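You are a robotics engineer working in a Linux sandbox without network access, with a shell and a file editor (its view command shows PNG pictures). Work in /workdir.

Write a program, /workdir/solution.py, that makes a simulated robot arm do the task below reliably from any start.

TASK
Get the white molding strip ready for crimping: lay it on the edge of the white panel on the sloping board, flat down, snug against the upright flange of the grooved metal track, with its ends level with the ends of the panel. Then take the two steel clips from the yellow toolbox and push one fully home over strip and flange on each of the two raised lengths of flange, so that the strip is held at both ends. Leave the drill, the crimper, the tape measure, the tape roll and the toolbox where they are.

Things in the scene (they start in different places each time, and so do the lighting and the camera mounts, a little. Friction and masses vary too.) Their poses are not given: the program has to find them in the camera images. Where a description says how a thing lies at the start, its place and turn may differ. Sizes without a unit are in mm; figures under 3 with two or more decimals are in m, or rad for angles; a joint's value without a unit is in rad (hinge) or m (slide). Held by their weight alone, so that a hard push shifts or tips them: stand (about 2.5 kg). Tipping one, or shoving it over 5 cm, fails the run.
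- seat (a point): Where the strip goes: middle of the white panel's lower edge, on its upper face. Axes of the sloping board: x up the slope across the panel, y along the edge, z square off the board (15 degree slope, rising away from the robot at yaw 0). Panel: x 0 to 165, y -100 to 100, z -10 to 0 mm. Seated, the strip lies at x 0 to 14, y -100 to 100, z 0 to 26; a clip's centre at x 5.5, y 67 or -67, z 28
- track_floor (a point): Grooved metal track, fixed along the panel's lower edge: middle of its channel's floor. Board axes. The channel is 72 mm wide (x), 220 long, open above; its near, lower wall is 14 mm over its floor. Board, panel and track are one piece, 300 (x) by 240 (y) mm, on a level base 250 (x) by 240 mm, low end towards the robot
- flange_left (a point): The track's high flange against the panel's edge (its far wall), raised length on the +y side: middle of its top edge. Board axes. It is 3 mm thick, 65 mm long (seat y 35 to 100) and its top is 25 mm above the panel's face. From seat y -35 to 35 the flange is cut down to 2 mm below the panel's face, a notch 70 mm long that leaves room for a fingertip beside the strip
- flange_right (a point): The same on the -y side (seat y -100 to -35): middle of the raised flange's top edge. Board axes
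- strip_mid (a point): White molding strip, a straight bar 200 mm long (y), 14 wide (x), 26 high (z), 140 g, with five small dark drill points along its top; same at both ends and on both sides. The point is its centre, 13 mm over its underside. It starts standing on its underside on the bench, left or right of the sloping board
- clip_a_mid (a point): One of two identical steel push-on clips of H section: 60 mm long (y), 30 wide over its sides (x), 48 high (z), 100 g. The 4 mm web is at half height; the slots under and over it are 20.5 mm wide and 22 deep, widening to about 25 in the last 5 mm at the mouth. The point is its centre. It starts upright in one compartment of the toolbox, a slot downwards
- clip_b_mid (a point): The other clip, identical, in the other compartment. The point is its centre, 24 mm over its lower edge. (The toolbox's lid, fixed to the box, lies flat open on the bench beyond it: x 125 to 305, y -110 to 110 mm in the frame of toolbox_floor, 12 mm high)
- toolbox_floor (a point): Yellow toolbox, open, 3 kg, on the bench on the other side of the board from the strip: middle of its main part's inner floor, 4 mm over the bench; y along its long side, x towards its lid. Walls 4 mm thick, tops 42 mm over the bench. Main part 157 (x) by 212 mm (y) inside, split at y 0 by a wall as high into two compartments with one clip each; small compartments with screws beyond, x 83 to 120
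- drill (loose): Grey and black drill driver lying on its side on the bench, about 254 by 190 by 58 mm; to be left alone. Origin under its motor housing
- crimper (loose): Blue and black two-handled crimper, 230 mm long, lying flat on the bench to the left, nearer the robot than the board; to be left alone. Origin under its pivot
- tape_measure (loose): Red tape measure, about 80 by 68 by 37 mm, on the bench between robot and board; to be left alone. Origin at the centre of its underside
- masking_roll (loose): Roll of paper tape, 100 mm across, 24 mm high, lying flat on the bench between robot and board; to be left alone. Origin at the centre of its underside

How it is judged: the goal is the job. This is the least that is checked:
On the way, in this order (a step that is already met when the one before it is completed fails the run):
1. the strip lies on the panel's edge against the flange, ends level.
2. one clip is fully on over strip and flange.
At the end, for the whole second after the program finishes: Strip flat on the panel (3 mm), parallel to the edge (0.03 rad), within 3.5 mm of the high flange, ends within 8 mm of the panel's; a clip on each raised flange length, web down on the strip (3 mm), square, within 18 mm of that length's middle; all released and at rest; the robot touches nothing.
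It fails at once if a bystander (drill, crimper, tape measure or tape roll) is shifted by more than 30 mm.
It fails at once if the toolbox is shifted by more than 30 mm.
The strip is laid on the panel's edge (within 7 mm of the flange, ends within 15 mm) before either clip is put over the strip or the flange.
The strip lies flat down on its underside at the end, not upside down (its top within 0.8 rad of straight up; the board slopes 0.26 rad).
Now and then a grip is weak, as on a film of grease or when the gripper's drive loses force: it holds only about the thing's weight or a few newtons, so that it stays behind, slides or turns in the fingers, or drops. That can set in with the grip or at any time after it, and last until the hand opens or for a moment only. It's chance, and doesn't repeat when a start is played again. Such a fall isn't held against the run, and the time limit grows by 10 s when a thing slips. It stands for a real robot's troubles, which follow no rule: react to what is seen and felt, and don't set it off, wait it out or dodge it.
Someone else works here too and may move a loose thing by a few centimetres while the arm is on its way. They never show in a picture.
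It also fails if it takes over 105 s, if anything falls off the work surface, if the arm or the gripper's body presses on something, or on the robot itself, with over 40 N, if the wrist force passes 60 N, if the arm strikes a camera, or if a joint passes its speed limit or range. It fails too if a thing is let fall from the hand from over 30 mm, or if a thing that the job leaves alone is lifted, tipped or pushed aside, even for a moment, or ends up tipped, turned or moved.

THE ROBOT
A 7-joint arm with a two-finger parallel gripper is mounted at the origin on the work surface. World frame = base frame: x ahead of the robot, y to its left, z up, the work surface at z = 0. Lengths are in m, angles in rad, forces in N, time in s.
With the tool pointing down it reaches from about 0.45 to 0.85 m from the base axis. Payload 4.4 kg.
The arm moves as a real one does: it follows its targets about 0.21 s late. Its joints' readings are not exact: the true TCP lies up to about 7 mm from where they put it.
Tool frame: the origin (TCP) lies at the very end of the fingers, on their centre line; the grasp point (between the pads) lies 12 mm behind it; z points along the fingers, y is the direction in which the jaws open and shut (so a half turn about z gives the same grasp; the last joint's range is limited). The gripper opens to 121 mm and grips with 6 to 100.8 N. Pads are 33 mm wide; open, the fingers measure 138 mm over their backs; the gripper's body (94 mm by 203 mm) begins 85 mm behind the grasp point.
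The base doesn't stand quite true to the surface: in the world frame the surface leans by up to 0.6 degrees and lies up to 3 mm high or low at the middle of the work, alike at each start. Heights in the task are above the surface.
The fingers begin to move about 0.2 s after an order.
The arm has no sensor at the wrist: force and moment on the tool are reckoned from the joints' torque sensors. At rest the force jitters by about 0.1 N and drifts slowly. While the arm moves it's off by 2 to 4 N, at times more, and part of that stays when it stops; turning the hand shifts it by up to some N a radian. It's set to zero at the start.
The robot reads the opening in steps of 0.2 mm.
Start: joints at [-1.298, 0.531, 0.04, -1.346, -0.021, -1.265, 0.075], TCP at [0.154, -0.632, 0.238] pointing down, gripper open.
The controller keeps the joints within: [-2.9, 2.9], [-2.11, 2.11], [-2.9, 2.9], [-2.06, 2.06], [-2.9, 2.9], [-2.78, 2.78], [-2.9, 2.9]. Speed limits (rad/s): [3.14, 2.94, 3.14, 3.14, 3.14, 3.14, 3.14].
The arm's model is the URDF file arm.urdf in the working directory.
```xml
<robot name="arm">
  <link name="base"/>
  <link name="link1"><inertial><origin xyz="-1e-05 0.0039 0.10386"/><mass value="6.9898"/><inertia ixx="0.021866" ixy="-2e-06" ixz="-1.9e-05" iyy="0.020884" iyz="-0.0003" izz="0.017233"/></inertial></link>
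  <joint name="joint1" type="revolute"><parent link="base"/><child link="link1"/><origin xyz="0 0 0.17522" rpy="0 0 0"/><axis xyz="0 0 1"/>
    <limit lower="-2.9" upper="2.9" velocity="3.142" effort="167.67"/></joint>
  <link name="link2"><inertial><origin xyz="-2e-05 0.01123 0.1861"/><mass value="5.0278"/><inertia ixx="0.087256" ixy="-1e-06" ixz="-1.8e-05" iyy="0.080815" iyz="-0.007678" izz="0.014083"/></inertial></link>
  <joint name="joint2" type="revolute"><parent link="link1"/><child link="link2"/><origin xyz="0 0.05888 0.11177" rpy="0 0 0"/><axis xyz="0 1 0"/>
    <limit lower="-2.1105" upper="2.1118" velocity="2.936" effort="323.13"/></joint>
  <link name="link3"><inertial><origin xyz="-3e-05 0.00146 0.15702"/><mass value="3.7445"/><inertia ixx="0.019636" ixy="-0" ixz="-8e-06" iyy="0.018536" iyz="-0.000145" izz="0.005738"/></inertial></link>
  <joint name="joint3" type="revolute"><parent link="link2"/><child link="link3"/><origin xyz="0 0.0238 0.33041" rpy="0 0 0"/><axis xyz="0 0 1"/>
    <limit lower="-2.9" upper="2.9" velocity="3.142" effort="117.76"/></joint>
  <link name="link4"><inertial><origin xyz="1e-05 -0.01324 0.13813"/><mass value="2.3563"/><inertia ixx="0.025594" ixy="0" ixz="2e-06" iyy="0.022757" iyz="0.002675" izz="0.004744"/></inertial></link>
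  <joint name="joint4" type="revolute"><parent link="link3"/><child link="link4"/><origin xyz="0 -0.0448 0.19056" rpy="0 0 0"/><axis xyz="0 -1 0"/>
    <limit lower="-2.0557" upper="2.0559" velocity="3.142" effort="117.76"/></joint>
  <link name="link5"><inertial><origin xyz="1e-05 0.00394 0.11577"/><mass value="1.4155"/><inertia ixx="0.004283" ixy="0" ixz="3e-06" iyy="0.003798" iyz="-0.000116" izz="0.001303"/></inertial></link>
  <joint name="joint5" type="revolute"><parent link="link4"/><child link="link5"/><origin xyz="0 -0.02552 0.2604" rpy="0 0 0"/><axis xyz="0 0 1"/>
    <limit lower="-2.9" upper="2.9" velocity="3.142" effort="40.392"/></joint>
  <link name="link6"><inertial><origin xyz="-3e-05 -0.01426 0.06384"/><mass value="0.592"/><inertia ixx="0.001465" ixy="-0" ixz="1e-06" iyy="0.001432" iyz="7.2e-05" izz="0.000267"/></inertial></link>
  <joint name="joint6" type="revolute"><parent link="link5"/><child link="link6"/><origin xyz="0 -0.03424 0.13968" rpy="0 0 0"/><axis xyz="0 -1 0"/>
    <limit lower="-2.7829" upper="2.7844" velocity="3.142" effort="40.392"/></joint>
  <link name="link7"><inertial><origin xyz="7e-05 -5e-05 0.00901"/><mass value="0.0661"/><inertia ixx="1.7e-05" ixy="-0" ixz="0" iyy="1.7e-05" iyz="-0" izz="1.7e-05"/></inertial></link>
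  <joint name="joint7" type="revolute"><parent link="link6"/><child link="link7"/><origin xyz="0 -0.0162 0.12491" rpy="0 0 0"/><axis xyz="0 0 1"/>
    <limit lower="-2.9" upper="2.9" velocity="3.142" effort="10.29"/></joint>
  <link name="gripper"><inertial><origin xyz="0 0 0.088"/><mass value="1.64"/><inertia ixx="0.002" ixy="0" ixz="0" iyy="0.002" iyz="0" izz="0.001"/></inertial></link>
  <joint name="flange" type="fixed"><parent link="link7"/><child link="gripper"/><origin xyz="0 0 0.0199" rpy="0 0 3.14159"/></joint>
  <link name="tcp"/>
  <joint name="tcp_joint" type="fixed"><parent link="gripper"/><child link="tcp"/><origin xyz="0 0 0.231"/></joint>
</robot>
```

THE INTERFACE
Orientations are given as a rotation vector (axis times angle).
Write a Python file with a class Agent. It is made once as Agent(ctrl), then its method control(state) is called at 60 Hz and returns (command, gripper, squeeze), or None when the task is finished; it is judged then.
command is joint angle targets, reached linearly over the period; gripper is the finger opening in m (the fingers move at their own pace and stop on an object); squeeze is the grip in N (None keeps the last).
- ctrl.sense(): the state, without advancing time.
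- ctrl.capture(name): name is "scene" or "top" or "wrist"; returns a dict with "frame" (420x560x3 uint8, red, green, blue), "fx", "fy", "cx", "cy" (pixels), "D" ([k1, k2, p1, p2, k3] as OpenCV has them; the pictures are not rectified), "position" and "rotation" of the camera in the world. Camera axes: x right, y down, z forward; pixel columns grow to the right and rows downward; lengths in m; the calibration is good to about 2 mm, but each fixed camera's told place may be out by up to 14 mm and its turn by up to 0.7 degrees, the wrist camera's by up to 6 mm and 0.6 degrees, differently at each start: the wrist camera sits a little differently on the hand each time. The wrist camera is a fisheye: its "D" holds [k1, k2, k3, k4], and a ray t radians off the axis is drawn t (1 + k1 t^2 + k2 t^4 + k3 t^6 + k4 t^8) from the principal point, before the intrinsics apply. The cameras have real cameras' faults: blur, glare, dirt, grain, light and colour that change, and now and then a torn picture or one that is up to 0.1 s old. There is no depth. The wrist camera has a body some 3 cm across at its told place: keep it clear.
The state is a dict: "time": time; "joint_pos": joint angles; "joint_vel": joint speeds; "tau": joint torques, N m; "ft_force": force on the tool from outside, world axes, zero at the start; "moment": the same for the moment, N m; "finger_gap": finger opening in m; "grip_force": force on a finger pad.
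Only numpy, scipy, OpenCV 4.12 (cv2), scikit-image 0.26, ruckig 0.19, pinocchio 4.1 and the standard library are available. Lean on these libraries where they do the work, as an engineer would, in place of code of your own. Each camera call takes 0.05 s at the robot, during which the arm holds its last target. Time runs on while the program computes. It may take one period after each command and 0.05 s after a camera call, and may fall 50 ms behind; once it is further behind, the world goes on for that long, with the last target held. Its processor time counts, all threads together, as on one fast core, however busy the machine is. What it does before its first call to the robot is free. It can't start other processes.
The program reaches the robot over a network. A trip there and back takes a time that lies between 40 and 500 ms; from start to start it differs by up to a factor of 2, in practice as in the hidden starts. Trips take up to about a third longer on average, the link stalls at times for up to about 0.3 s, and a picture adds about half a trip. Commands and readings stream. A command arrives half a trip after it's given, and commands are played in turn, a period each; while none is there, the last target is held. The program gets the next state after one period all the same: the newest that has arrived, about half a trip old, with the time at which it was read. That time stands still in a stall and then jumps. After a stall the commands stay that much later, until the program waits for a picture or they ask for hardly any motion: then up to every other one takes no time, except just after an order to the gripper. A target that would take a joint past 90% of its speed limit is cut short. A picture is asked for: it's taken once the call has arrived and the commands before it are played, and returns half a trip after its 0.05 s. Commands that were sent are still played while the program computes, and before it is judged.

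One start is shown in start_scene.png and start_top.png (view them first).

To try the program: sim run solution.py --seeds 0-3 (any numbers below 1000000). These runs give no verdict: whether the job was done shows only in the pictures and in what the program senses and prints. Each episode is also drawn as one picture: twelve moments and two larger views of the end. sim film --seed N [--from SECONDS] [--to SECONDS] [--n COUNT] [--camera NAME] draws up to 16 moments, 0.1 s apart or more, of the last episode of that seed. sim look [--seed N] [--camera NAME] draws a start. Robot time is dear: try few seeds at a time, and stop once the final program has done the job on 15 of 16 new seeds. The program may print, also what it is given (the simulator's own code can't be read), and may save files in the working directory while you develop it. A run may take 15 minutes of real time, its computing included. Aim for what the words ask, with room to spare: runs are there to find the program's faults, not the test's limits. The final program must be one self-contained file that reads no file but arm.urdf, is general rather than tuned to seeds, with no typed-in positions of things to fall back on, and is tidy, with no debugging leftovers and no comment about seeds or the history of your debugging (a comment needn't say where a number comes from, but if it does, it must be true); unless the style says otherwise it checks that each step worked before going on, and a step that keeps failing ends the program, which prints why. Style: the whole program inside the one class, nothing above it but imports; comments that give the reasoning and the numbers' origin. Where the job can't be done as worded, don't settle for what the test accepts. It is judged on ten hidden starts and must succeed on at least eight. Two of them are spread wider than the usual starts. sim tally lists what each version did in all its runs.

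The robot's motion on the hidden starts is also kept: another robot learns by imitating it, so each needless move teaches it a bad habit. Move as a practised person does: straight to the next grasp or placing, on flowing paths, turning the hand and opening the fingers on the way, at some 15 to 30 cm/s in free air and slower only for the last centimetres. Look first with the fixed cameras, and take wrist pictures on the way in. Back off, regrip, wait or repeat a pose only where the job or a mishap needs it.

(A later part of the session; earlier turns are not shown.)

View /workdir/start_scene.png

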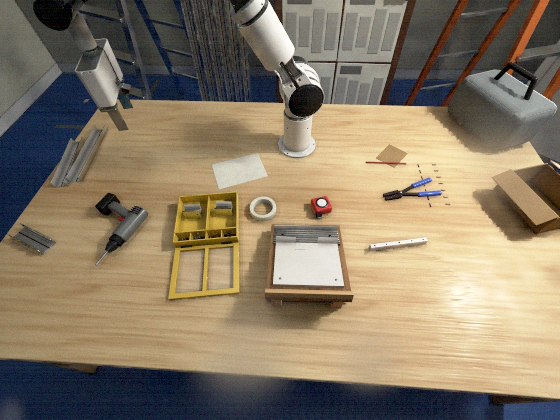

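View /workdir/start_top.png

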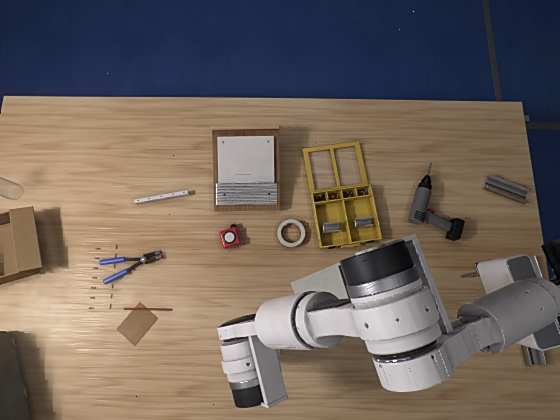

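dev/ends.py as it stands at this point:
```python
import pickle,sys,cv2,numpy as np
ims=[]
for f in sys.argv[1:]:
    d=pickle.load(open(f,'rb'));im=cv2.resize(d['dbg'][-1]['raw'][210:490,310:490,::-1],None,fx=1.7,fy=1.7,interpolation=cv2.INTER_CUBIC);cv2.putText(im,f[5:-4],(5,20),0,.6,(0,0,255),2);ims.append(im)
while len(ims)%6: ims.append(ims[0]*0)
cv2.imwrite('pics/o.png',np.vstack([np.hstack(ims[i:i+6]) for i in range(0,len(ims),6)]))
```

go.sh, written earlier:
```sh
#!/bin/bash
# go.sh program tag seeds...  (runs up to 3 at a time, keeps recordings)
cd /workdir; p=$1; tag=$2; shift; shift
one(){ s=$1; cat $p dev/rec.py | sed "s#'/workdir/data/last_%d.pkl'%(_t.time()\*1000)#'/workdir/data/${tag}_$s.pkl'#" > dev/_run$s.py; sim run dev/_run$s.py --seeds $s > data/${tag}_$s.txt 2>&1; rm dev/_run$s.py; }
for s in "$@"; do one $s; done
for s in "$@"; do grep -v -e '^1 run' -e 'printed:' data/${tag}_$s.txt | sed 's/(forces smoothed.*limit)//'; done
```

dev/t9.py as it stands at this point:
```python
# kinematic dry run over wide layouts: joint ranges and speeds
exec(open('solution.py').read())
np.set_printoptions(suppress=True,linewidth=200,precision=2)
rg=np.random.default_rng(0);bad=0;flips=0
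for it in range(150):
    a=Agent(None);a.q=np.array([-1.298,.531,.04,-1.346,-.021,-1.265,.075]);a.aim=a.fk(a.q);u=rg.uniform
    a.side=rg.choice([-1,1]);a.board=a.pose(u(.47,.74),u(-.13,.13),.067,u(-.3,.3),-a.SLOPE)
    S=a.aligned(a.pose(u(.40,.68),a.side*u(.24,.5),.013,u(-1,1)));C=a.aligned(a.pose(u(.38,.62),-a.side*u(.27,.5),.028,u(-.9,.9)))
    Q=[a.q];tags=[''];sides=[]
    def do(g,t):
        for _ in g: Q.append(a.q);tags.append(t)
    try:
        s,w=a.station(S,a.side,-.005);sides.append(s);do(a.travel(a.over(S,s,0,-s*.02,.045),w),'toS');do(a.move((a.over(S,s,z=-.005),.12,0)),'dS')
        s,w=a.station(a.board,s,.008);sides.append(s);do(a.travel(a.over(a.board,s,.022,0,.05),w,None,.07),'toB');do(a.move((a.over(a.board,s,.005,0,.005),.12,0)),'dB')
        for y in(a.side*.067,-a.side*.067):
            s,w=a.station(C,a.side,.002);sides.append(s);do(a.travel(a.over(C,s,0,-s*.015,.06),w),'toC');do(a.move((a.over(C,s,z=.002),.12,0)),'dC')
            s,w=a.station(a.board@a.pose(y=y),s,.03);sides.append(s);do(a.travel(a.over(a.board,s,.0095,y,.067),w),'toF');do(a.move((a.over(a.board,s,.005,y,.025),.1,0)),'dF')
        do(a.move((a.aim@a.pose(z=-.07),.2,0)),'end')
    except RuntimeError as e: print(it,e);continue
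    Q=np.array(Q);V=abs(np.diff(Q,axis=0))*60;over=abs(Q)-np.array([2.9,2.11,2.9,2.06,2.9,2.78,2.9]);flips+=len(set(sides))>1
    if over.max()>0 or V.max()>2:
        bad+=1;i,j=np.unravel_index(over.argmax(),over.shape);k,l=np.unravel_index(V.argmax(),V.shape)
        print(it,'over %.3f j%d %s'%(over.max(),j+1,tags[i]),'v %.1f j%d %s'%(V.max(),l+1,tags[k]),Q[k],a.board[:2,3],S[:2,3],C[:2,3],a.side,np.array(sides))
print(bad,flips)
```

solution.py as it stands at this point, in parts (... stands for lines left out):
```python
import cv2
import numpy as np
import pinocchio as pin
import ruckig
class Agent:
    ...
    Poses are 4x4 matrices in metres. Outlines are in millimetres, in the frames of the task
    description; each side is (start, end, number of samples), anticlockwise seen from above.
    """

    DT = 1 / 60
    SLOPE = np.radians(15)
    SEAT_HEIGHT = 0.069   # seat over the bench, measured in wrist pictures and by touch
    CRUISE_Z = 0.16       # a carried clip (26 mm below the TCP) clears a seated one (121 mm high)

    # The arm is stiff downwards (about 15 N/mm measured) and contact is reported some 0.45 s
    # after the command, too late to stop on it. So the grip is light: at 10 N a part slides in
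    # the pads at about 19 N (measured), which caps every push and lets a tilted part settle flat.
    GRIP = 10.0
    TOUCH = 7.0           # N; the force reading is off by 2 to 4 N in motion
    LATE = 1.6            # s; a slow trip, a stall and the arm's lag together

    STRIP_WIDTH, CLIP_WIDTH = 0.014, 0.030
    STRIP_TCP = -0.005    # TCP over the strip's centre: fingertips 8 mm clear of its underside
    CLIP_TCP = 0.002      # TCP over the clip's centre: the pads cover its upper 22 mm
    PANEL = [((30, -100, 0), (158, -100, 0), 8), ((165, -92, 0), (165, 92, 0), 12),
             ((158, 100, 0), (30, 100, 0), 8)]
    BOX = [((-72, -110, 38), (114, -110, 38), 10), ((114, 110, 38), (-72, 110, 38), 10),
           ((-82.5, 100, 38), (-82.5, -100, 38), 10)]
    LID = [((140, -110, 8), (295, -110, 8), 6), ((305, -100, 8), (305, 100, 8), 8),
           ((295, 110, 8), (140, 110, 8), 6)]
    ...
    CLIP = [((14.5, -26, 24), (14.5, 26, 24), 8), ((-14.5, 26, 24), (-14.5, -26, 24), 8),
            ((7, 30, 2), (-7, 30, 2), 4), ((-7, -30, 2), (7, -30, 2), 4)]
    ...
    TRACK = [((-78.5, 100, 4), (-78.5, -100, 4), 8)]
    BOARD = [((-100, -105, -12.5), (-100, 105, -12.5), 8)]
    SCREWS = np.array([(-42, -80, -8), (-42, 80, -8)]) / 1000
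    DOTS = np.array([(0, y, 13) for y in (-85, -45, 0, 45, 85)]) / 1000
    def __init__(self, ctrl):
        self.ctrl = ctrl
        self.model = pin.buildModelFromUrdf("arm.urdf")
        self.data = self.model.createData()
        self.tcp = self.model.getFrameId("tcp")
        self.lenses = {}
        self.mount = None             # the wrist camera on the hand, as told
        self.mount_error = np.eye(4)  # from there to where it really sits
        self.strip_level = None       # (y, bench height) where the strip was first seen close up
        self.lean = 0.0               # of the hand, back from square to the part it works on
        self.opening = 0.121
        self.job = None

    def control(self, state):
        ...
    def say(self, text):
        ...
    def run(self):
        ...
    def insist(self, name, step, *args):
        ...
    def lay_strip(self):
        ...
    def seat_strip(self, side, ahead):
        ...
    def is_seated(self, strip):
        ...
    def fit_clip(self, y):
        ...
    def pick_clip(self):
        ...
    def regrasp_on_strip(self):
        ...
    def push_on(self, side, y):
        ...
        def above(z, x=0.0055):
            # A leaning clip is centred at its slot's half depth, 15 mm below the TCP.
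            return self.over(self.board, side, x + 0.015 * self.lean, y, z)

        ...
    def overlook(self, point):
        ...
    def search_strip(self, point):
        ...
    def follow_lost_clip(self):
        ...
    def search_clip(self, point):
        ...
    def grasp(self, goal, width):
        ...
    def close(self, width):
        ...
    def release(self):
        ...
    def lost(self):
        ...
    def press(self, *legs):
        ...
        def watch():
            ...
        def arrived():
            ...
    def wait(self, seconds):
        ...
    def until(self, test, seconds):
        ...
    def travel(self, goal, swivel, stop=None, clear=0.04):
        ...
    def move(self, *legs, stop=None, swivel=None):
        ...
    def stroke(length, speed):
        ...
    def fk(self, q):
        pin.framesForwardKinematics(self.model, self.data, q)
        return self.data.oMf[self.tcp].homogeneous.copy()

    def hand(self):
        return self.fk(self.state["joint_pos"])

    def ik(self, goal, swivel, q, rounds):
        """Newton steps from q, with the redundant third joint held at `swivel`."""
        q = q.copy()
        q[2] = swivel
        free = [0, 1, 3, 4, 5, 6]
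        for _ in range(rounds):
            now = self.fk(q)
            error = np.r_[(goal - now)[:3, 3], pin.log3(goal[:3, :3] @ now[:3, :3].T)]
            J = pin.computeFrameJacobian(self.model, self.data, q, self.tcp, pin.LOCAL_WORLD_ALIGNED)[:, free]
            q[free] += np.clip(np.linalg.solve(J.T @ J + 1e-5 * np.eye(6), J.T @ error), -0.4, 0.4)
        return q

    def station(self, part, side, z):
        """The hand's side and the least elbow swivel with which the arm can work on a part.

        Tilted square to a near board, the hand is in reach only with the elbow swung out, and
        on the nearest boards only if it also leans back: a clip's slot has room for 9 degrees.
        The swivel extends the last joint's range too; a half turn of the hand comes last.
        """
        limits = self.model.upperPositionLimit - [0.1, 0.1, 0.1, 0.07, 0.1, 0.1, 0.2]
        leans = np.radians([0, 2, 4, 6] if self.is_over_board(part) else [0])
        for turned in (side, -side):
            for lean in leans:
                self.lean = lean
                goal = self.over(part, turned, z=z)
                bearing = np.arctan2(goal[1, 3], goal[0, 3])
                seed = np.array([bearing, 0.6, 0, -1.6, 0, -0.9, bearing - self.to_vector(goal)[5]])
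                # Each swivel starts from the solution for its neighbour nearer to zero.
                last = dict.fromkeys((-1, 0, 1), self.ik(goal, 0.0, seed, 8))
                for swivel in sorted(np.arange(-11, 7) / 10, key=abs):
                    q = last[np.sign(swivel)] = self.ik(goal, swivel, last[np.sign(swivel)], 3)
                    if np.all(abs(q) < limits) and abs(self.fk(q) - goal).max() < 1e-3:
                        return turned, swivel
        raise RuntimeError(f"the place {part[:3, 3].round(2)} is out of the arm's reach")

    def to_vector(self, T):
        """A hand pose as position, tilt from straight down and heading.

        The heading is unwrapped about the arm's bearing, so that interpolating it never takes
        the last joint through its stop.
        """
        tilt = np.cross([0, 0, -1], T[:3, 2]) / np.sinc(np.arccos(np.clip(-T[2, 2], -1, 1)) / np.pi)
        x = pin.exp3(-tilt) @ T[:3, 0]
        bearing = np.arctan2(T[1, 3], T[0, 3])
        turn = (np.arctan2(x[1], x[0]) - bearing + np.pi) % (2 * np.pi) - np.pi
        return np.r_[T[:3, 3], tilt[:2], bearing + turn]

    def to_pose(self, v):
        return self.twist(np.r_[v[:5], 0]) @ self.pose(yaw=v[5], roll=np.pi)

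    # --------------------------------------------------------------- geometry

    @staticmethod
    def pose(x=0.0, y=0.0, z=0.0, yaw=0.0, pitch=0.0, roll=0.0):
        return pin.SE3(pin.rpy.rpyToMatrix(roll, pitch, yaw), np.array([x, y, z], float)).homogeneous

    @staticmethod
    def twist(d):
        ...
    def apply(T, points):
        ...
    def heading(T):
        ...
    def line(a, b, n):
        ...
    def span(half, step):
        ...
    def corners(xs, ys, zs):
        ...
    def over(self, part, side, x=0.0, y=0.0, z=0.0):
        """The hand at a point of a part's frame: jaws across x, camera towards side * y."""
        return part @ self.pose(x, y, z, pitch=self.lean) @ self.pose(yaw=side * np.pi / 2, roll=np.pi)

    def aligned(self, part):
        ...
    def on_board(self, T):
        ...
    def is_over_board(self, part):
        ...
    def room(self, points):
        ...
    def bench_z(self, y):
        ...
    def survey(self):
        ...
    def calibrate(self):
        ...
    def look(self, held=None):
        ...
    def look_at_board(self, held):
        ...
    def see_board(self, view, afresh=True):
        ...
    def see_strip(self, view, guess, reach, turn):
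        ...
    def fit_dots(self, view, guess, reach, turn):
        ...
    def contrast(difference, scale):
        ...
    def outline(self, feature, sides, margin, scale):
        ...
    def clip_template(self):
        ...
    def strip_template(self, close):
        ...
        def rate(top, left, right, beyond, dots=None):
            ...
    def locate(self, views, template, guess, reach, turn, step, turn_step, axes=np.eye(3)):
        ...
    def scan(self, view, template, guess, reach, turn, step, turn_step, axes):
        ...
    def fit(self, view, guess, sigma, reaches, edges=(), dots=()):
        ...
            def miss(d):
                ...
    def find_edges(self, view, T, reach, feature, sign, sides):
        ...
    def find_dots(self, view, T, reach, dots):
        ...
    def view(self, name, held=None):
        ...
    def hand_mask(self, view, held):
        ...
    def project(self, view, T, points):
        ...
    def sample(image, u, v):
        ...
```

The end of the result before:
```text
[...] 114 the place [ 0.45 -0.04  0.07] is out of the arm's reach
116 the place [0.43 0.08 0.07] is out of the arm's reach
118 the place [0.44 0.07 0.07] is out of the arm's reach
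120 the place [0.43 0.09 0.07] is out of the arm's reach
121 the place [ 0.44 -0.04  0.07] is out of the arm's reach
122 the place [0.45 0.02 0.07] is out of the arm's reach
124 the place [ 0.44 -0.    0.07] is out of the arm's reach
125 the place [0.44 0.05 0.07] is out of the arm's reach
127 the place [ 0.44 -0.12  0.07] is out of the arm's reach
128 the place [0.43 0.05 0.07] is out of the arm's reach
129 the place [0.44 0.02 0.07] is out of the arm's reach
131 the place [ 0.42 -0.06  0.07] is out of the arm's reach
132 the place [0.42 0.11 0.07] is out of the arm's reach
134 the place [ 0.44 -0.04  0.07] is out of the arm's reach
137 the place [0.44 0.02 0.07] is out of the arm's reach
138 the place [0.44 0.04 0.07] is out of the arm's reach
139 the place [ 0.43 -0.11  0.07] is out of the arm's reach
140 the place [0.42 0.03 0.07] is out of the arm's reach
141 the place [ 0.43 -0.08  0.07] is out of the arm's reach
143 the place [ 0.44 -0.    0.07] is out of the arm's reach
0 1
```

```bash
cd /workdir; python - <<'E'
s=open('solution.py').read()
a=s.index("    def ik(");b=s.index("    def to_vector(")
s=s[:a]+'''    def ik(self, goal, swivel, q, rounds):
        """Newton steps from q, with the redundant third joint held at `swivel`.

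        Where the elbow would pass its stop it is held there, and the hand's tilt gives way
        rather than its position or heading.
        """
        q = q.copy()
        q[2] = swivel
        weights = np.array([1, 1, 1, 0.03, 0.03, 1])
        for _ in range(rounds):
            off = np.linalg.inv(self.fk(q)) @ goal
            error = weights * np.r_[off[:3, 3], pin.log3(off[:3, :3])]
            J = weights[:, None] * pin.computeFrameJacobian(self.model, self.data, q, self.tcp, pin.LOCAL)
            step = np.zeros(7)
            for free in ([0, 1, 3, 4, 5, 6], [0, 1, 4, 5, 6]):
                A = J[:, free]
                step[free] = np.linalg.solve(A.T @ A + 1e-7 * np.eye(len(free)), A.T @ (error - J @ step))
                if q[3] + step[3] >= self.ELBOW_STOP - 1e-9:
                    break
                step = np.eye(7)[3] * (self.ELBOW_STOP - q[3])
            q += step / max(1, abs(step).max() / 0.4)
        return q

    def station(self, part, side, z):
        """The hand's side and the elbow's swivel with which the arm best works on a part.

        Tilted square to a near board, the hand is in reach only with the elbow swung out. The
        swivel also extends the last joint's range, which saves half turns of the hand.
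        """
        limits = self.model.upperPositionLimit - [0.1, 0.1, 0.1, 0, 0.1, 0.1, 0.2]
        options = []
        for turned in (side, -side):
            goal = self.over(part, turned, z=z)
            bearing = np.arctan2(goal[1, 3], goal[0, 3])
            seed = np.array([bearing, 0.6, 0, -1.6, 0, -0.9, bearing - self.to_vector(goal)[5]])
            straight = self.ik(goal, 0.0, seed, 8)
            for swivels in (np.arange(0, -12, -1) / 10, np.arange(1, 7) / 10):
                q = straight
                for swivel in swivels:
                    q = self.ik(goal, swivel, q, 2)
                    off = np.linalg.inv(self.fk(q)) @ goal
                    tilt = np.linalg.norm(pin.log3(off[:3, :3]))
                    # A clip's slot has room for a tilt of 0.16 rad (3.5 mm over 22 mm).
                    if np.all(abs(q) < limits) and np.linalg.norm(off[:3, 3]) < 0.002 and tilt < 0.12:
                        # 0.06 rad of elbow in hand covers a part 25 mm nearer than it was seen.
                        cramped = max(0, self.ELBOW_STOP + 0.06 - q[3])
                        options.append((abs(swivel) + 20 * cramped + 40 * tilt + 2 * (turned != side), turned, swivel))
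        if not options:
            raise RuntimeError(f"the place {part[:3, 3].round(2)} is out of the arm's reach")
        return min(options)[1:]

'''+s[b:]
s=s.replace("return part @ self.pose(x, y, z, pitch=self.lean) @ self.pose(yaw=side * np.pi / 2, roll=np.pi)","return part @ self.pose(x, y, z, yaw=side * np.pi / 2, roll=np.pi)")
s=s.replace("        self.lean = 0.0               # of the hand, back from square to the part it works on\n","")
s=s.replace('''            # A leaning clip is centred at its slot's half depth, 15 mm below the TCP.
            return self.over(self.board, side, x + 0.015 * self.lean, y, z)
''','''            return self.over(self.board, side, x, y, z)
''')
s=s.replace("clears a seated one (121 mm high)\n","clears a seated one (121 mm high)\n    ELBOW_STOP = -2.04    # just short of the fourth joint's limit\n")
open('solution.py','w').write(s)
t=open('dev/t9.py').read()
t=t.replace("for _ in g: Q.append(a.q);tags.append(t)","""for _ in g:
            Q.append(a.q);tags.append(t);o=np.linalg.inv(a.fk(a.q))@a.aim;E.append(np.r_[np.linalg.norm(o[:3,3]),pin.log3(o[:3,:3])])""").replace("Q=[a.q];","Q=[a.q];E=[];")
t=t.replace("    if over.max()>0","    e=abs(np.array(E)).max(0)*1e3\n    if e.max()>3 and it<60: print(it,'r %.3f'%np.hypot(*a.board[:2,3]),e,np.array(sides),'acc %.0f'%(abs(np.diff(Q,2,axis=0)).max()*3600),'v %.1f'%V.max())\n    if over.max()>0")
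open('dev/t9.py','w').write(t)
E
python dev/t9.py; sed 's/u(.47,.74)/u(.42,.48)/' dev/t9.py > dev/t9b.py; python dev/t9b.py | cut -c1-220 | tail -70
```

```text
55 r 0.474 [0.02 7.32 2.92 0.  ] [1 1 1 1 1 1] acc 10 v 1.4
106 over -0.066 j4 dF v 2.0 j7 toB [ 0.8   0.59 -0.98 -1.92  0.67 -0.73 -1.79] [ 0.48 -0.06] [0.41 0.38] [ 0.4  -0.48] 1 [1 1 1 1 1 1]
1 1
2 the place [ 0.41 -0.03  0.07] is out of the arm's reach
3 r 0.462 [ 0.06 22.57  1.27  0.  ] [-1 -1 -1 -1 -1 -1] acc 7 v 1.3
4 r 0.442 [ 0.19 70.77  8.42  0.01] [-1 -1 -1 -1 -1 -1] acc 24 v 1.5
5 r 0.434 [ 0.21 82.47 14.79  0.04] [1 1 1 1 1 1] acc 20 v 2.1
5 over -0.020 j4 toB v 2.1 j7 toB [ 1.13  0.53 -1.01 -2.01  0.7  -0.69 -1.94] [0.43 0.09] [0.47 0.47] [ 0.46 -0.3 ] 1 [1 1 1 1 1 1]
6 r 0.449 [ 0.16 59.33 20.52  0.01] [1 1 1 1 1 1] acc 21 v 1.9
9 r 0.476 [ 0.07 24.9   7.73  0.  ] [1 1 1 1 1 1] acc 6 v 1.1
10 r 0.446 [ 0.13 48.61  7.05  0.  ] [1 1 1 1 1 1] acc 15 v 1.6
11 r 0.453 [ 0.16 60.25 15.    0.01] [ 1 -1  1  1  1  1] acc 8 v 1.1
12 r 0.464 [ 0.16 58.23 20.05  0.01] [-1 -1 -1 -1 -1 -1] acc 26 v 1.4
13 r 0.441 [ 0.27 97.18 36.37  0.02] [ 1 -1  1 -1  1 -1] acc 12 v 0.9
14 r 0.438 [ 0.25 94.15 19.79  0.01] [-1 -1 -1 -1 -1 -1] acc 25 v 1.4
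15 the place [0.41 0.04 0.07] is out of the arm's reach
16 r 0.463 [ 0.08 28.49  5.49  0.  ] [-1 -1 -1 -1 -1 -1] acc 10 v 2.2
16 over -0.020 j4 toC v 2.2 j7 toF [ 0.95  0.47 -0.97 -2.03  0.65 -0.69  1.08] [ 0.46 -0.06] [ 0.66 -0.27] [0.39 0.36] -1 [-1 -1 -1 -1 -1 -1]
18 r 0.447 [ 0.23 82.93 34.14  0.01] [ 1 -1  1 -1  1 -1] acc 12 v 0.9
19 r 0.445 [ 0.22 82.7  23.17  0.01] [ 1 -1  1  1  1 -1] acc 22 v 1.2
20 r 0.452 [ 0.17 65.49  6.56  0.01] [1 1 1 1 1 1] acc 18 v 1.8
21 r 0.447 [ 0.2  75.4  18.66  0.01] [-1 -1 -1 -1 -1 -1] acc 26 v 1.7
22 the place [ 0.41 -0.09  0.07] is out of the arm's reach
23 r 0.478 [ 0.05 17.56  5.1   0.  ] [1 1 1 1 1 1] acc 5 v 1.3
24 r 0.442 [ 0.18 68.88  8.25  0.01] [-1 -1 -1 -1 -1 -1] acc 18 v 1.3
25 r 0.467 [ 0.13 48.95 14.63  0.  ] [1 1 1 1 1 1] acc 12 v 1.2
26 the place [0.42 0.02 0.07] is out of the arm's reach
27 r 0.429 [ 0.25 94.35 24.69  0.06] [1 1 1 1 1 1] acc 20 v 1.3
28 the place [ 0.41 -0.09  0.07] is out of the arm's reach
29 r 0.471 [ 0.08 27.88  8.96  0.  ] [ 1 -1  1  1  1  1] acc 14 v 1.2
30 r 0.443 [ 0.16 60.11  8.53  0.01] [-1 -1 -1 -1 -1 -1] acc 25 v 1.9
31 r 0.466 [ 0.23 75.79 45.34  0.01] [ 1 -1  1  1  1  1] acc 33 v 1.2
32 r 0.470 [0.01 3.41 1.04 0.  ] [1 1 1 1 1 1] acc 8 v 1.8
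33 r 0.465 [ 0.12 43.43 14.93  0.  ] [ 1 -1  1  1  1  1] acc 17 v 1.1
35 the place [ 0.41 -0.02  0.07] is out of the arm's reach
36 r 0.460 [ 0.14 52.56  6.24  0.  ] [-1 -1 -1 -1 -1 -1] acc 20 v 1.4
37 r 0.458 [ 0.15 57.96  7.52  0.01] [1 1 1 1 1 1] acc 14 v 1.2
38 r 0.453 [ 0.09 33.92  3.99  0.  ] [-1 -1 -1 -1 -1 -1] acc 10 v 1.6
39 r 0.449 [ 0.19 70.55 18.85  0.01] [ 1 -1  1  1  1 -1] acc 17 v 1.3
40 r 0.447 [  0.28 102.53  29.04   0.04] [1 1 1 1 1 1] acc 19 v 1.3
42 the place [0.42 0.05 0.07] is out of the arm's reach
44 r 0.441 [ 0.21 78.44  8.53  0.01] [-1 -1 -1 -1 -1 -1] acc 21 v 1.4
45 r 0.428 [  0.27 103.64  16.7    0.03] [1 1 1 1 1 1] acc 29 v 1.7
46 r 0.437 [ 0.19 73.9  18.3   0.02] [1 1 1 1 1 1] acc 21 v 1.8
47 r 0.453 [ 0.08 30.16  4.49  0.  ] [-1 -1 -1 -1 -1 -1] acc 14 v 1.7
48 r 0.452 [ 0.2  70.33 29.51  0.01] [-1 -1 -1 -1 -1 -1] acc 18 v 1.7
49 r 0.443 [ 0.24 84.05 38.28  0.01] [1 1 1 1 1 1] acc 24 v 2.1
49 over -0.020 j4 toB v 2.1 j7 toB [ 0.51  0.39 -0.73 -2.03  0.5  -0.63 -2.03] [ 0.43 -0.1 ] [0.63 0.3 ] [ 0.51 -0.31] 1 [1 1 1 1 1 1]
51 r 0.461 [ 0.03 10.12  1.21  0.  ] [1 1 1 1 1 1] acc 9 v 1.9
52 r 0.443 [ 0.23 80.85 38.36  0.01] [ 1  1  1  1  1 -1] acc 31 v 2.1
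52 over -0.020 j4 toB v 2.1 j7 toB [ 0.76  0.39 -0.73 -2.03  0.52 -0.64 -2.06] [0.44 0.02] [0.52 0.46] [ 0.59 -0.49] 1 [ 1  1  1  1  1 -1]
53 the place [ 0.42 -0.    0.07] is out of the arm's reach
54 r 0.449 [ 0.2  76.51  8.6   0.01] [-1 -1 -1 -1 -1 -1] acc 21 v 1.9
55 the place [ 0.42 -0.02  0.07] is out of the arm's reach
56 r 0.445 [ 0.13 51.21  6.31  0.  ] [-1 -1 -1 -1 -1 -1] acc 14 v 1.7
57 r 0.451 [ 0.09 33.88  7.9   0.  ] [1 1 1 1 1 1] acc 12 v 1.7
58 r 0.444 [ 0.23 78.81 37.48  0.01] [ 1  1  1  1  1 -1] acc 34 v 2.0
59 r 0.481 [ 0.04  3.24 14.12  0.  ] [-1 -1 -1 -1 -1 -1] acc 6 v 1.3
64 over -0.020 j4 toB v 2.0 j7 toB [ 0.92  0.48 -0.97 -2.04  0.61 -0.66 -1.93] [ 0.43 -0.02] [0.43 0.35] [ 0.47 -0.43] 1 [1 1 1 1 1 1]
69 over -0.020 j4 toB v 2.1 j7 toB [ 0.55  0.41 -0.83 -2.04  0.55 -0.65 -2.01] [ 0.42 -0.13] [0.51 0.49] [ 0.57 -0.38] 1 [1 1 1 1 1 1]
71 the place [ 0.41 -0.02  0.07] is out of the arm's reach
79 over -0.028 j4 dB v 2.0 j7 toB [ 0.97  0.51 -0.88 -1.95  0.63 -0.7  -2.  ] [0.47 0.07] [0.44 0.43] [ 0.46 -0.44] 1 [1 1 1 1 1 1]
100 the place [ 0.42 -0.02  0.07] is out of the arm's reach
105 the place [ 0.41 -0.1   0.07] is out of the arm's reach
106 over -0.020 j4 toB v 2.3 j7 toB [ 0.86  0.5  -0.99 -2.04  0.59 -0.68 -1.75] [ 0.42 -0.06] [0.41 0.38] [ 0.4  -0.48] 1 [1 1 1 1 1 1]
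116 the place [0.42 0.01 0.07] is out of the arm's reach
130 over -0.020 j4 dB v 2.1 j7 toB [ 0.77  0.52 -0.99 -2.    0.69 -0.7  -2.04] [ 0.45 -0.08] [0.41 0.39] [ 0.54 -0.39] 1 [1 1 1 1 1 1]
132 the place [0.41 0.05 0.07] is out of the arm's reach
138 over -0.020 j4 toB v 2.1 j7 toB [ 1.01  0.53 -0.98 -1.99  0.67 -0.69 -1.92] [0.44 0.04] [0.48 0.36] [ 0.44 -0.29] 1 [1 1 1 1 1 1]
139 over -0.020 j4 dB v 2.3 j7 toB [ 0.72  0.5  -0.98 -2.02  0.66 -0.68 -1.97] [ 0.43 -0.11] [0.43 0.34] [ 0.38 -0.28] 1 [ 1  1 -1 -1 -1 -1]
140 the place [0.42 0.03 0.07] is out of the arm's reach
144 over -0.020 j4 dB v 2.1 j7 toB [ 0.94  0.46 -0.8  -1.97  0.55 -0.67 -1.95] [0.46 0.08] [0.41 0.45] [ 0.54 -0.48] 1 [1 1 1 1 1 1]
12 16
```

```bash
cd /workdir; sed -i 's/+ 2 \* (turned != side)/+ 3 * (turned != side)/' solution.py; INJ='{2:0.35}' dev/go.sh solution.py e 123 | grep -v drawn; sed 's/ELBOW_STOP = -2.04/ELBOW_STOP = -1.95/' solution.py > dev/tight.py; dev/go.sh dev/tight.py f 123 | grep -v drawn
python - <<'E'
import pickle
exec(open('solution.py').read());a=Agent(None)
for f in('e','f'):
    L=pickle.load(open(f'data/{f}_123.pkl','rb'))['log'];prev=False
    for st,r,_ in L[:-1]:
        g=st['grip_force']>5
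        if prev and not g: T=a.fk(st['joint_pos']);print(f,T[:3,3].round(3),'tilt',np.degrees(np.arccos(-T[2,2])).round(1),st['joint_pos'].round(2))
        prev=g
E
python dev/ends.py data/e_123.pkl data/f_123.pkl
```

View /workdir/pics/o.png

```text
seed 123: ran (44.54 s, 0.42 s of it while the program computed)
  peaks : {'wrist_N': 20.79, 'joint_speed': 0.56}; upsets: ['strip was moved 18 mm at 4.7 s']
          press [ 2.8 18.6]
     13.7 s  strip seated: -0.1 mm off the flange, ends 0.1 mm out, skew 0.004
     22.4 s  fitting a clip: it slipped from the fingers
          press [ 7.  19.3]
     31.6 s  clip home at y = 67 mm, pushed with 19 N
          press [ 7.3 19.8]
     41.4 s  clip home at y = -67 mm, pushed with 20 N
     42.4 s  done
seed 123: ran (9.65 s, 0.4 s of it while the program computed)
  peaks : {'wrist_N': 6.5, 'joint_speed': 0.18}; upsets: ['strip was moved 18 mm at 4.7 s']
      8.1 s  giving up: the place [ 0.46 -0.05  0.07] is out of the arm's reach
e [ 0.46  -0.06   0.075] tilt 14.5 [ 0.62  0.81 -1.1  -2.04  1.23 -0.79 -2.66]
e [ 0.488 -0.323  0.063] tilt 0.1 [-0.52  0.6   0.   -1.73 -0.   -0.81 -1.64]
e [0.461 0.008 0.094] tilt 14.9 [ 0.84  0.76 -1.1  -2.04  1.12 -0.73 -2.39]
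e [ 0.445 -0.127  0.094] tilt 15.0 [ 0.43  0.68 -1.   -2.04  1.08 -0.72 -2.7 ]
```

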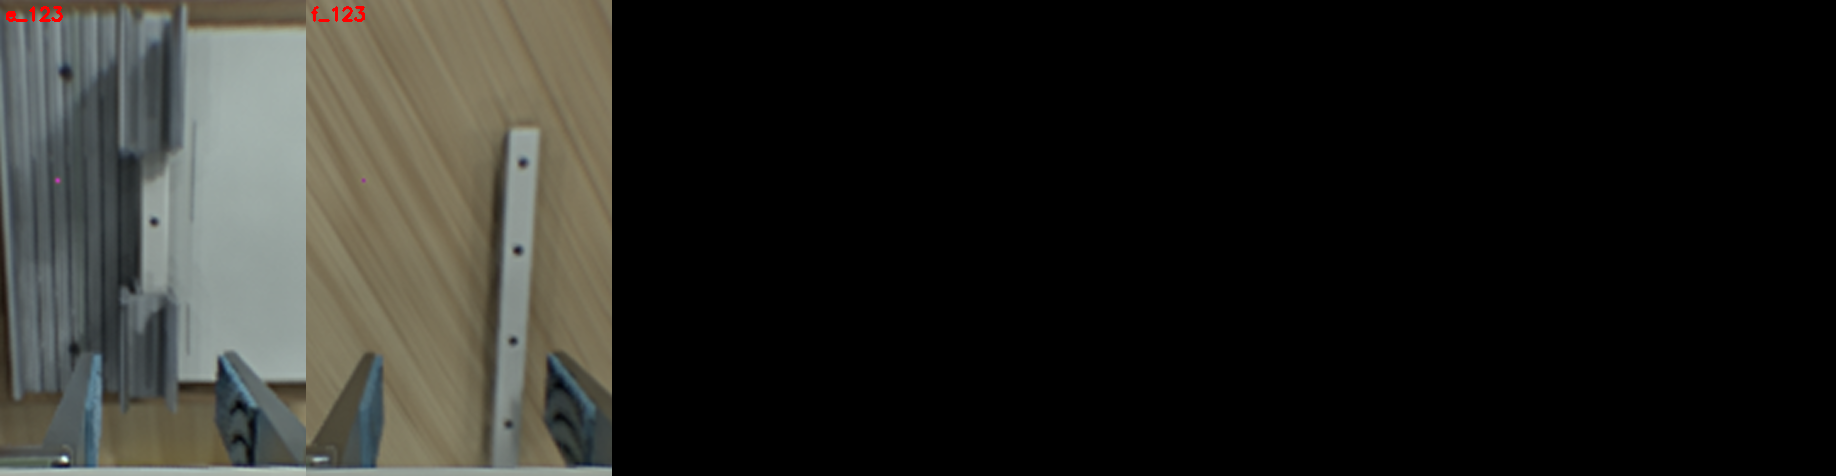

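```bash
cd /workdir; sed -i 's/and tilt < 0.12:/and tilt < 0.15:/' solution.py;  sed 's/ELBOW_STOP = -2.04/ELBOW_STOP = -1.98/' solution.py > dev/tight.py; dev/go.sh dev/tight.py f 123 | grep -v drawn
python - <<'E'
import pickle
exec(open('solution.py').read());a=Agent(None)
L=pickle.load(open(f'data/f_123.pkl','rb'))['log'];prev=False
for st,r,_ in L[:-1]:
        g=st['grip_force']>5
        if prev and not g: T=a.fk(st['joint_pos']);print(T[:3,3].round(3),'tilt',np.degrees(np.arccos(-T[2,2])).round(1),st['joint_pos'].round(2))
        prev=g
E
python dev/ends.py data/e_123.pkl data/f_123.pkl; sed -n 1,300p solution.py
```

View /workdir/pics/o.png

```text
seed 123: ran (41.04 s, 0.52 s of it while the program computed)
  peaks : {'wrist_N': 21.95, 'joint_speed': 0.56}; upsets: ['strip was moved 18 mm at 4.8 s']
      9.2 s  laying the strip: it slipped from the fingers
          press [ 3.4 16.7]
     18.0 s  strip seated: -0.1 mm off the flange, ends 0.1 mm out, skew 0.002
          press [ 7.2 18.9]
     28.1 s  clip home at y = 67 mm, pushed with 19 N
          press [ 8.3 22.9]
     37.9 s  clip home at y = -67 mm, pushed with 23 N
     38.9 s  done
[0.585 0.256 0.004] tilt 0.0 [ 0.47  0.76 -0.   -1.61  0.   -0.77 -0.55]
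[ 0.46  -0.06   0.075] tilt 10.4 [ 0.61  0.84 -1.1  -1.98  1.14 -0.86 -2.57]
[0.46  0.008 0.094] tilt 10.9 [ 0.82  0.79 -1.1  -1.98  1.04 -0.81 -2.31]
[ 0.445 -0.127  0.094] tilt 11.1 [ 0.41  0.71 -1.   -1.98  1.01 -0.8  -2.63]
import cv2
import numpy as np
import pinocchio as pin
import ruckig


class Agent:
    """Lays the strip against the flange, then pushes a clip over each raised length.

    The fixed cameras place everything to a centimetre or two. A wrist picture just above each
    grasp and each placing then gives the target relative to the fingers, which cancels the
    arm's own position error. The job is a generator that yields once per control period.

    Poses are 4x4 matrices in metres. Outlines are in millimetres, in the frames of the task
    description; each side is (start, end, number of samples), anticlockwise seen from above.
    """

    DT = 1 / 60
    SLOPE = np.radians(15)
    SEAT_HEIGHT = 0.069   # seat over the bench, measured in wrist pictures and by touch
    CRUISE_Z = 0.16       # a carried clip (26 mm below the TCP) clears a seated one (121 mm high)
    ELBOW_STOP = -2.04    # just short of the fourth joint's limit

    # The arm is stiff downwards (about 15 N/mm measured) and contact is reported some 0.45 s
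    # after the command, too late to stop on it. So the grip is light: at 10 N a part slides in
    # the pads at about 19 N (measured), which caps every push and lets a tilted part settle flat.
    GRIP = 10.0
    TOUCH = 7.0           # N; the force reading is off by 2 to 4 N in motion
    LATE = 1.6            # s; a slow trip, a stall and the arm's lag together

    STRIP_WIDTH, CLIP_WIDTH = 0.014, 0.030
    STRIP_TCP = -0.005    # TCP over the strip's centre: fingertips 8 mm clear of its underside
    CLIP_TCP = 0.002      # TCP over the clip's centre: the pads cover its upper 22 mm

    PANEL = [((30, -100, 0), (158, -100, 0), 8), ((165, -92, 0), (165, 92, 0), 12),
             ((158, 100, 0), (30, 100, 0), 8)]
    BOX = [((-72, -110, 38), (114, -110, 38), 10), ((114, 110, 38), (-72, 110, 38), 10),
           ((-82.5, 100, 38), (-82.5, -100, 38), 10)]
    LID = [((140, -110, 8), (295, -110, 8), 6), ((305, -100, 8), (305, 100, 8), 8),
           ((295, 110, 8), (140, 110, 8), 6)]
    # A clip's outer sides mirror their surroundings; what shows grey is its upper slot.
    CLIP = [((14.5, -26, 24), (14.5, 26, 24), 8), ((-14.5, 26, 24), (-14.5, -26, 24), 8),
            ((7, 30, 2), (-7, 30, 2), 4), ((-7, -30, 2), (7, -30, 2), 4)]
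    # Not in the description, so measured in wrist pictures: the track's near wall, the board's
    # low edge (clockwise, being darker than the bench), the track's screws, the drill points.
    TRACK = [((-78.5, 100, 4), (-78.5, -100, 4), 8)]
    BOARD = [((-100, -105, -12.5), (-100, 105, -12.5), 8)]
    SCREWS = np.array([(-42, -80, -8), (-42, 80, -8)]) / 1000
    DOTS = np.array([(0, y, 13) for y in (-85, -45, 0, 45, 85)]) / 1000

    def __init__(self, ctrl):
        self.ctrl = ctrl
        self.model = pin.buildModelFromUrdf("arm.urdf")
        self.data = self.model.createData()
        self.tcp = self.model.getFrameId("tcp")
        self.lenses = {}
        self.mount = None             # the wrist camera on the hand, as told
        self.mount_error = np.eye(4)  # from there to where it really sits
        self.strip_level = None       # (y, bench height) where the strip was first seen close up
        self.opening = 0.121
        self.job = None

    def control(self, state):
        self.state = state
        if self.job is None:
            self.q = np.array(state["joint_pos"], float)
            self.aim = self.fk(self.q)
            self.job = self.run()
        try:
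            next(self.job)
        except StopIteration:
            return None
        except RuntimeError as reason:
            self.say(f"giving up: {reason}")
            return None
        return self.q.copy(), self.opening, self.GRIP

    def say(self, text):
        print(f"{self.state['time']:5.1f} s  {text}")

    # ---------------------------------------------------------------- the job

    def run(self):
        if not any(self.survey() for _ in range(3)):
            raise RuntimeError("the fixed cameras don't show board, toolbox and strip")
        if not any(self.calibrate() for _ in range(3)):
            raise RuntimeError("the wrist camera doesn't show the fingers")
        yield from self.insist("laying the strip", self.lay_strip)
        # The far flange first, so that no clip is carried over the other.
        for clip, end in zip(self.clips, (self.side, -self.side)):
            self.clip = self.box @ clip
            yield from self.insist("fitting a clip", self.fit_clip, end * 0.067)
        yield from self.move((self.aim @ self.pose(z=-0.07), 0.2, 0))
        yield from self.wait(0.2)
        self.say("done")

    def insist(self, name, step, *args):
        """Runs a step until it reports no trouble."""
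        for _ in range(4):
            trouble = yield from step(*args)
            if trouble is None:
                return
            self.say(f"{name}: {trouble}")
        raise RuntimeError(f"{name} keeps failing")

    def lay_strip(self):
        """One try at fetching and seating the strip. Returns None, or what went wrong."""
        self.opening = 0.07
        side, swivel = self.station(self.aligned(self.strip), self.side, self.STRIP_TCP)
        # Stop 20 mm short, so that the camera sees four of the five drill points.
        yield from self.travel(self.over(self.aligned(self.strip), side, 0, -side * 0.02, 0.045), swivel)
        strip = self.see_strip((yield from self.look()), self.strip, 0.07, 0.5)
        if strip is None:
            yield from self.search_strip(self.strip[:3, 3])
            return "it wasn't where expected"
        self.strip = strip = self.aligned(strip)
        if self.is_seated(strip):
            return None
        along = 0.0
        if self.is_over_board(strip):
            # Beside the flange only the notch has room for the lower finger.
            along = np.clip(-self.on_board(strip)[1, 3], -0.05, 0.05)
        elif self.strip_level is None:
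            self.strip_level = strip[1, 3], strip[2, 3] - 0.013
        self.opening = 0.044
        if not (yield from self.grasp(self.over(strip, side, 0, along, self.STRIP_TCP), self.STRIP_WIDTH)):
            return "no firm grip"
        if not (yield from self.seat_strip(side, side * along)):
            held = self.lost_at[:3, 3] - self.aim[:3, 0] * side * along
            if np.linalg.norm(held - strip[:3, 3]) > 0.05:
                yield from self.search_strip(held)
            return "it slipped from the fingers"
        # The hand has to wait for the fingers to open anyway, so this picture costs no motion.
        view = self.view("wrist")
        self.see_board(view, afresh=False)
        self.strip = self.board @ self.pose(0.007, 0, 0.013)
        strip = self.see_strip(view, self.strip, 0.02, 0.12)
        if strip is None:
            return "it can't be seen in its seat"
        self.strip = strip
        return None if self.is_seated(strip) else "it lies askew"

    def seat_strip(self, side, ahead):
        """Carries the strip, gripped `ahead` of its middle, to its seat. False if it is lost."""
        z = 0.013 + self.STRIP_TCP
        side, swivel = self.station(self.board, side, z)
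        # From here a strip that slipped would fall on the panel, not on the flange.
        if not (yield from self.travel(self.over(self.board, side, 0.022, 0, z + 0.042), swivel, self.lost, 0.09)):
            return False
        view = yield from self.look_at_board(((-100, 100), (-7, 7), (-18, 8)))
        held = view["hand"] @ self.pose(-ahead, 0, self.STRIP_TCP, yaw=np.pi / 2, roll=np.pi)
        seen = self.fit_dots(dict(view, dots=view["all_dots"]), held, (0.003, 0.02), 0.015)
        y = side * (ahead if seen is None else (view["hand"] - seen)[:3, 3] @ view["hand"][:3, 0])
        # Down 3 mm clear of the flange, across to it while still off the panel, then down along
        # it. Sideways the arm gives (about 3.5 N/mm measured), so aiming 2 mm into the flange
        # holds the strip snug without shifting the 2.5 kg stand.
        push = yield from self.press((self.over(self.board, side, 0.013, y, z + 0.027), 0.15, 0.012),
                                     (self.over(self.board, side, 0.010, y, z + 0.004), 0.07, 0.003),
                                     (self.over(self.board, side, 0.005, y, z + 0.003), 0.015, 0.0005),
                                     (self.over(self.board, side, 0.005, y, z - 0.0025), 0.012, 0))
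        if push is not None:
            yield from self.release()
        return push is not None

    def is_seated(self, strip):
        offset = self.on_board(self.aligned(strip))
        x, y, z = offset[:3, 3] - [0.007, 0, 0.013]
        skew = offset[0, 1]
        # A clip's slot has 3.5 mm to spare over strip and flange; the pictures scatter by 1 mm.
        seated = -0.003 < x < 0.0022 and abs(y) < 0.004 and abs(z) < 0.006 and abs(skew) < 0.018
        if seated:
            self.say(f"strip seated: {x * 1e3:.1f} mm off the flange, ends {y * 1e3:.1f} mm out, skew {skew:.3f}")
        return seated

    def fit_clip(self, y):
        """One try at fetching a clip and pushing it home at y. Returns None, or what went wrong."""
        self.opening = 0.07
        if self.is_over_board(self.clip):
            side = yield from self.regrasp_on_strip()
        else:
            side = yield from self.pick_clip()
        if side is None:
            yield from self.search_clip(self.clip[:3, 3])
            return "it wasn't where expected"
        if not self.holding:
            return "no firm grip"
        force = yield from self.push_on(side, y)
        if force is None:
            yield from self.follow_lost_clip()
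            return "it slipped from the fingers"
        yield from self.release()
        self.clip = self.board @ self.pose(0.0055, y, 0.028)
        if force < self.TOUCH:
            return "the push met no resistance"
        self.say(f"clip home at y = {y * 1e3:.0f} mm, pushed with {force:.0f} N")
        return None

    def pick_clip(self):
        """Grasps the clip in the box or on the bench. Returns the hand's side, None if unseen."""
        self.box[2, 3] = self.bench_z(self.box[1, 3]) + 0.004
        guess = self.aligned(self.clip)
        in_box = self.room(guess[None, :3, 3]) > 0
        guess[2, 3] = self.bench_z(guess[1, 3]) + (0.028 if in_box else 0.024)
        side, swivel = self.station(guess, self.side, self.CLIP_TCP)
        yield from self.travel(self.over(guess, side, 0, -side * 0.015, 0.06), swivel)
        view = yield from self.look()
        if in_box:
            score, box = self.locate([view], self.outline("yellow", self.BOX, 6, 0.4), self.box, 0.03, 0.1, 0.006, 0.05)
            if score > 0.2:
                guess, self.box = box @ np.linalg.inv(self.box) @ guess, box
        score, clip = self.locate([view], self.clip_template(), guess, 0.044, 0.8, 0.004, 0.1)
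        if score < 0.5:
            return None
        clip, _ = self.fit(view, clip, [5, 5, 0.1, 0.1, 0.1, 100], (5, 3, 3), [("yellow", -1, self.CLIP)])
        self.clip = clip
        # Near a wall, open less and come down off-centre; the closing fingers draw the clip over.
        choices = [(0.048, 0.0), (0.042, 0.0), (0.042, 0.003), (0.042, -0.003)]
        rooms = [self.room(self.apply(clip, self.corners((x - gap / 2 - 0.009, x + gap / 2 + 0.009),
                                                         (-0.0165, 0.0165), (0,)))) for gap, x in choices]
        self.opening, x = choices[np.argmax(np.minimum(rooms, 0.006)) if in_box else 0]
        yield from self.grasp(self.over(clip, side, x, 0, self.CLIP_TCP), self.CLIP_WIDTH)
        return side

    def regrasp_on_strip(self):
        """Feels for a clip astride the strip, where grey on grey and white shows too poorly."""
        self.opening = 0.06
        side, swivel = self.station(self.clip, self.side, self.CLIP_TCP)
        if np.linalg.norm(self.aim[:3, 3] - self.clip[:3, 3]) > 0.02:
            yield from self.travel(self.over(self.clip, side, z=0.04), swivel)
        yield from self.until(lambda: self.state["finger_gap"] > 0.055, self.LATE)
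        yield from self.move((self.over(self.clip, side, z=self.CLIP_TCP + 0.002), 0.03, 0))
        return side if (yield from self.close(self.CLIP_WIDTH)) else None

    def push_on(self, side, y):
        """Pushes the held clip over strip and flange. Returns the last force, None if it is lost."""
        home = 0.028 + self.CLIP_TCP
        side, swivel = self.station(self.board @ self.pose(y=y), side, home)

        def above(z, x=0.0055):
            return self.over(self.board, side, x, y, z)

        if np.linalg.norm(self.aim[:3, 3] - above(home)[:3, 3]) < 0.008:
            push = yield from self.press((above(home - 0.005), 0.02, 0))
            return push and push[1]
        # The mouth meets the strip 22 mm over home. Wait 15 mm plumb above that.
        if not (yield from self.travel(above(home + 0.037, 0.0095), swivel, self.lost)):
            return None
        for _ in range(2):
            yield from self.look_at_board(((-30, 30), (-15, 15), (-22, 26)))
            # The fingertips never go nearer than 3 mm to the panel.
            bottom = max(home - 0.005, 0.003)
            push = yield from self.press((above(home + 0.028), 0.1, 0.004), (above(bottom), 0.035, 0))
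            if push is None:
                return None
            first_touch, force = push
            # The mouth's chamfer ends 17 mm over home: resistance that starts well above home
            # and lasts means that the clip stands on top and has slid up between the pads.
            if force < self.TOUCH or bottom + first_touch < home + 0.013:
                return force
            self.say("the clip caught on top; lifting it to look again")
            home = max(self.on_board(self.hand())[2, 3] - 0.022, 0.003)
            if not (yield from self.move((above(home + 0.037), 0.1, 0), stop=self.lost)):
                return None
        raise RuntimeError("the clip won't go over strip and flange")

    # ---------------------------------------------------------------- mishaps

    def overlook(self, point):
        """A wrist picture from high enough to show some 20 cm all round a point."""
        self.opening = 0.1
        spot = self.pose(point[0], point[1], 0, yaw=self.heading(self.board))
        side, swivel = self.station(spot, self.side, 0.2)
        yield from self.travel(self.over(spot, side, 0, -side * 0.06, 0.2), swivel)
        return (yield from self.look())

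    def search_strip(self, point):
        view = yield from self.overlook(point)
        x, y, _ = self.apply(np.linalg.inv(self.board), point)
        for guess in (self.pose(point[0], point[1], self.bench_z(point[1]) + 0.013),
                      self.board @ self.pose(x, y, 0.013)):
            strip = self.see_strip(view, guess, 0.15, np.pi / 2)
            if strip is not None:
                self.strip = strip
                return
        raise RuntimeError("the strip is lost, or no longer stands on its underside")

    def follow_lost_clip(self):
        """Updates where the clip is from where the fingers closed on nothing."""
        x, y, z = self.on_board(self.lost_at)[:3, 3]
        if abs(x - 0.0055) < 0.015 and abs(y) < 0.09 and z < 0.085:
            self.clip = self.board @ self.pose(0.0055, y, 0.028)
        elif np.linalg.norm((self.lost_at - self.clip)[:3, 3]) > 0.05:
            yield from self.search_clip(self.lost_at[:3, 3])

    def search_clip(self, point):
        view = yield from self.overlook(point)
        guess = self.pose(point[0], point[1], self.bench_z(point[1]) + 0.026)
        score, clip = self.locate([view], self.clip_template(), guess, 0.14, np.pi / 2, 0.005, 0.12)
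        if score < 0.6 or self.is_over_board(clip):
            raise RuntimeError("the clip is lost, or no longer stands upright")
```

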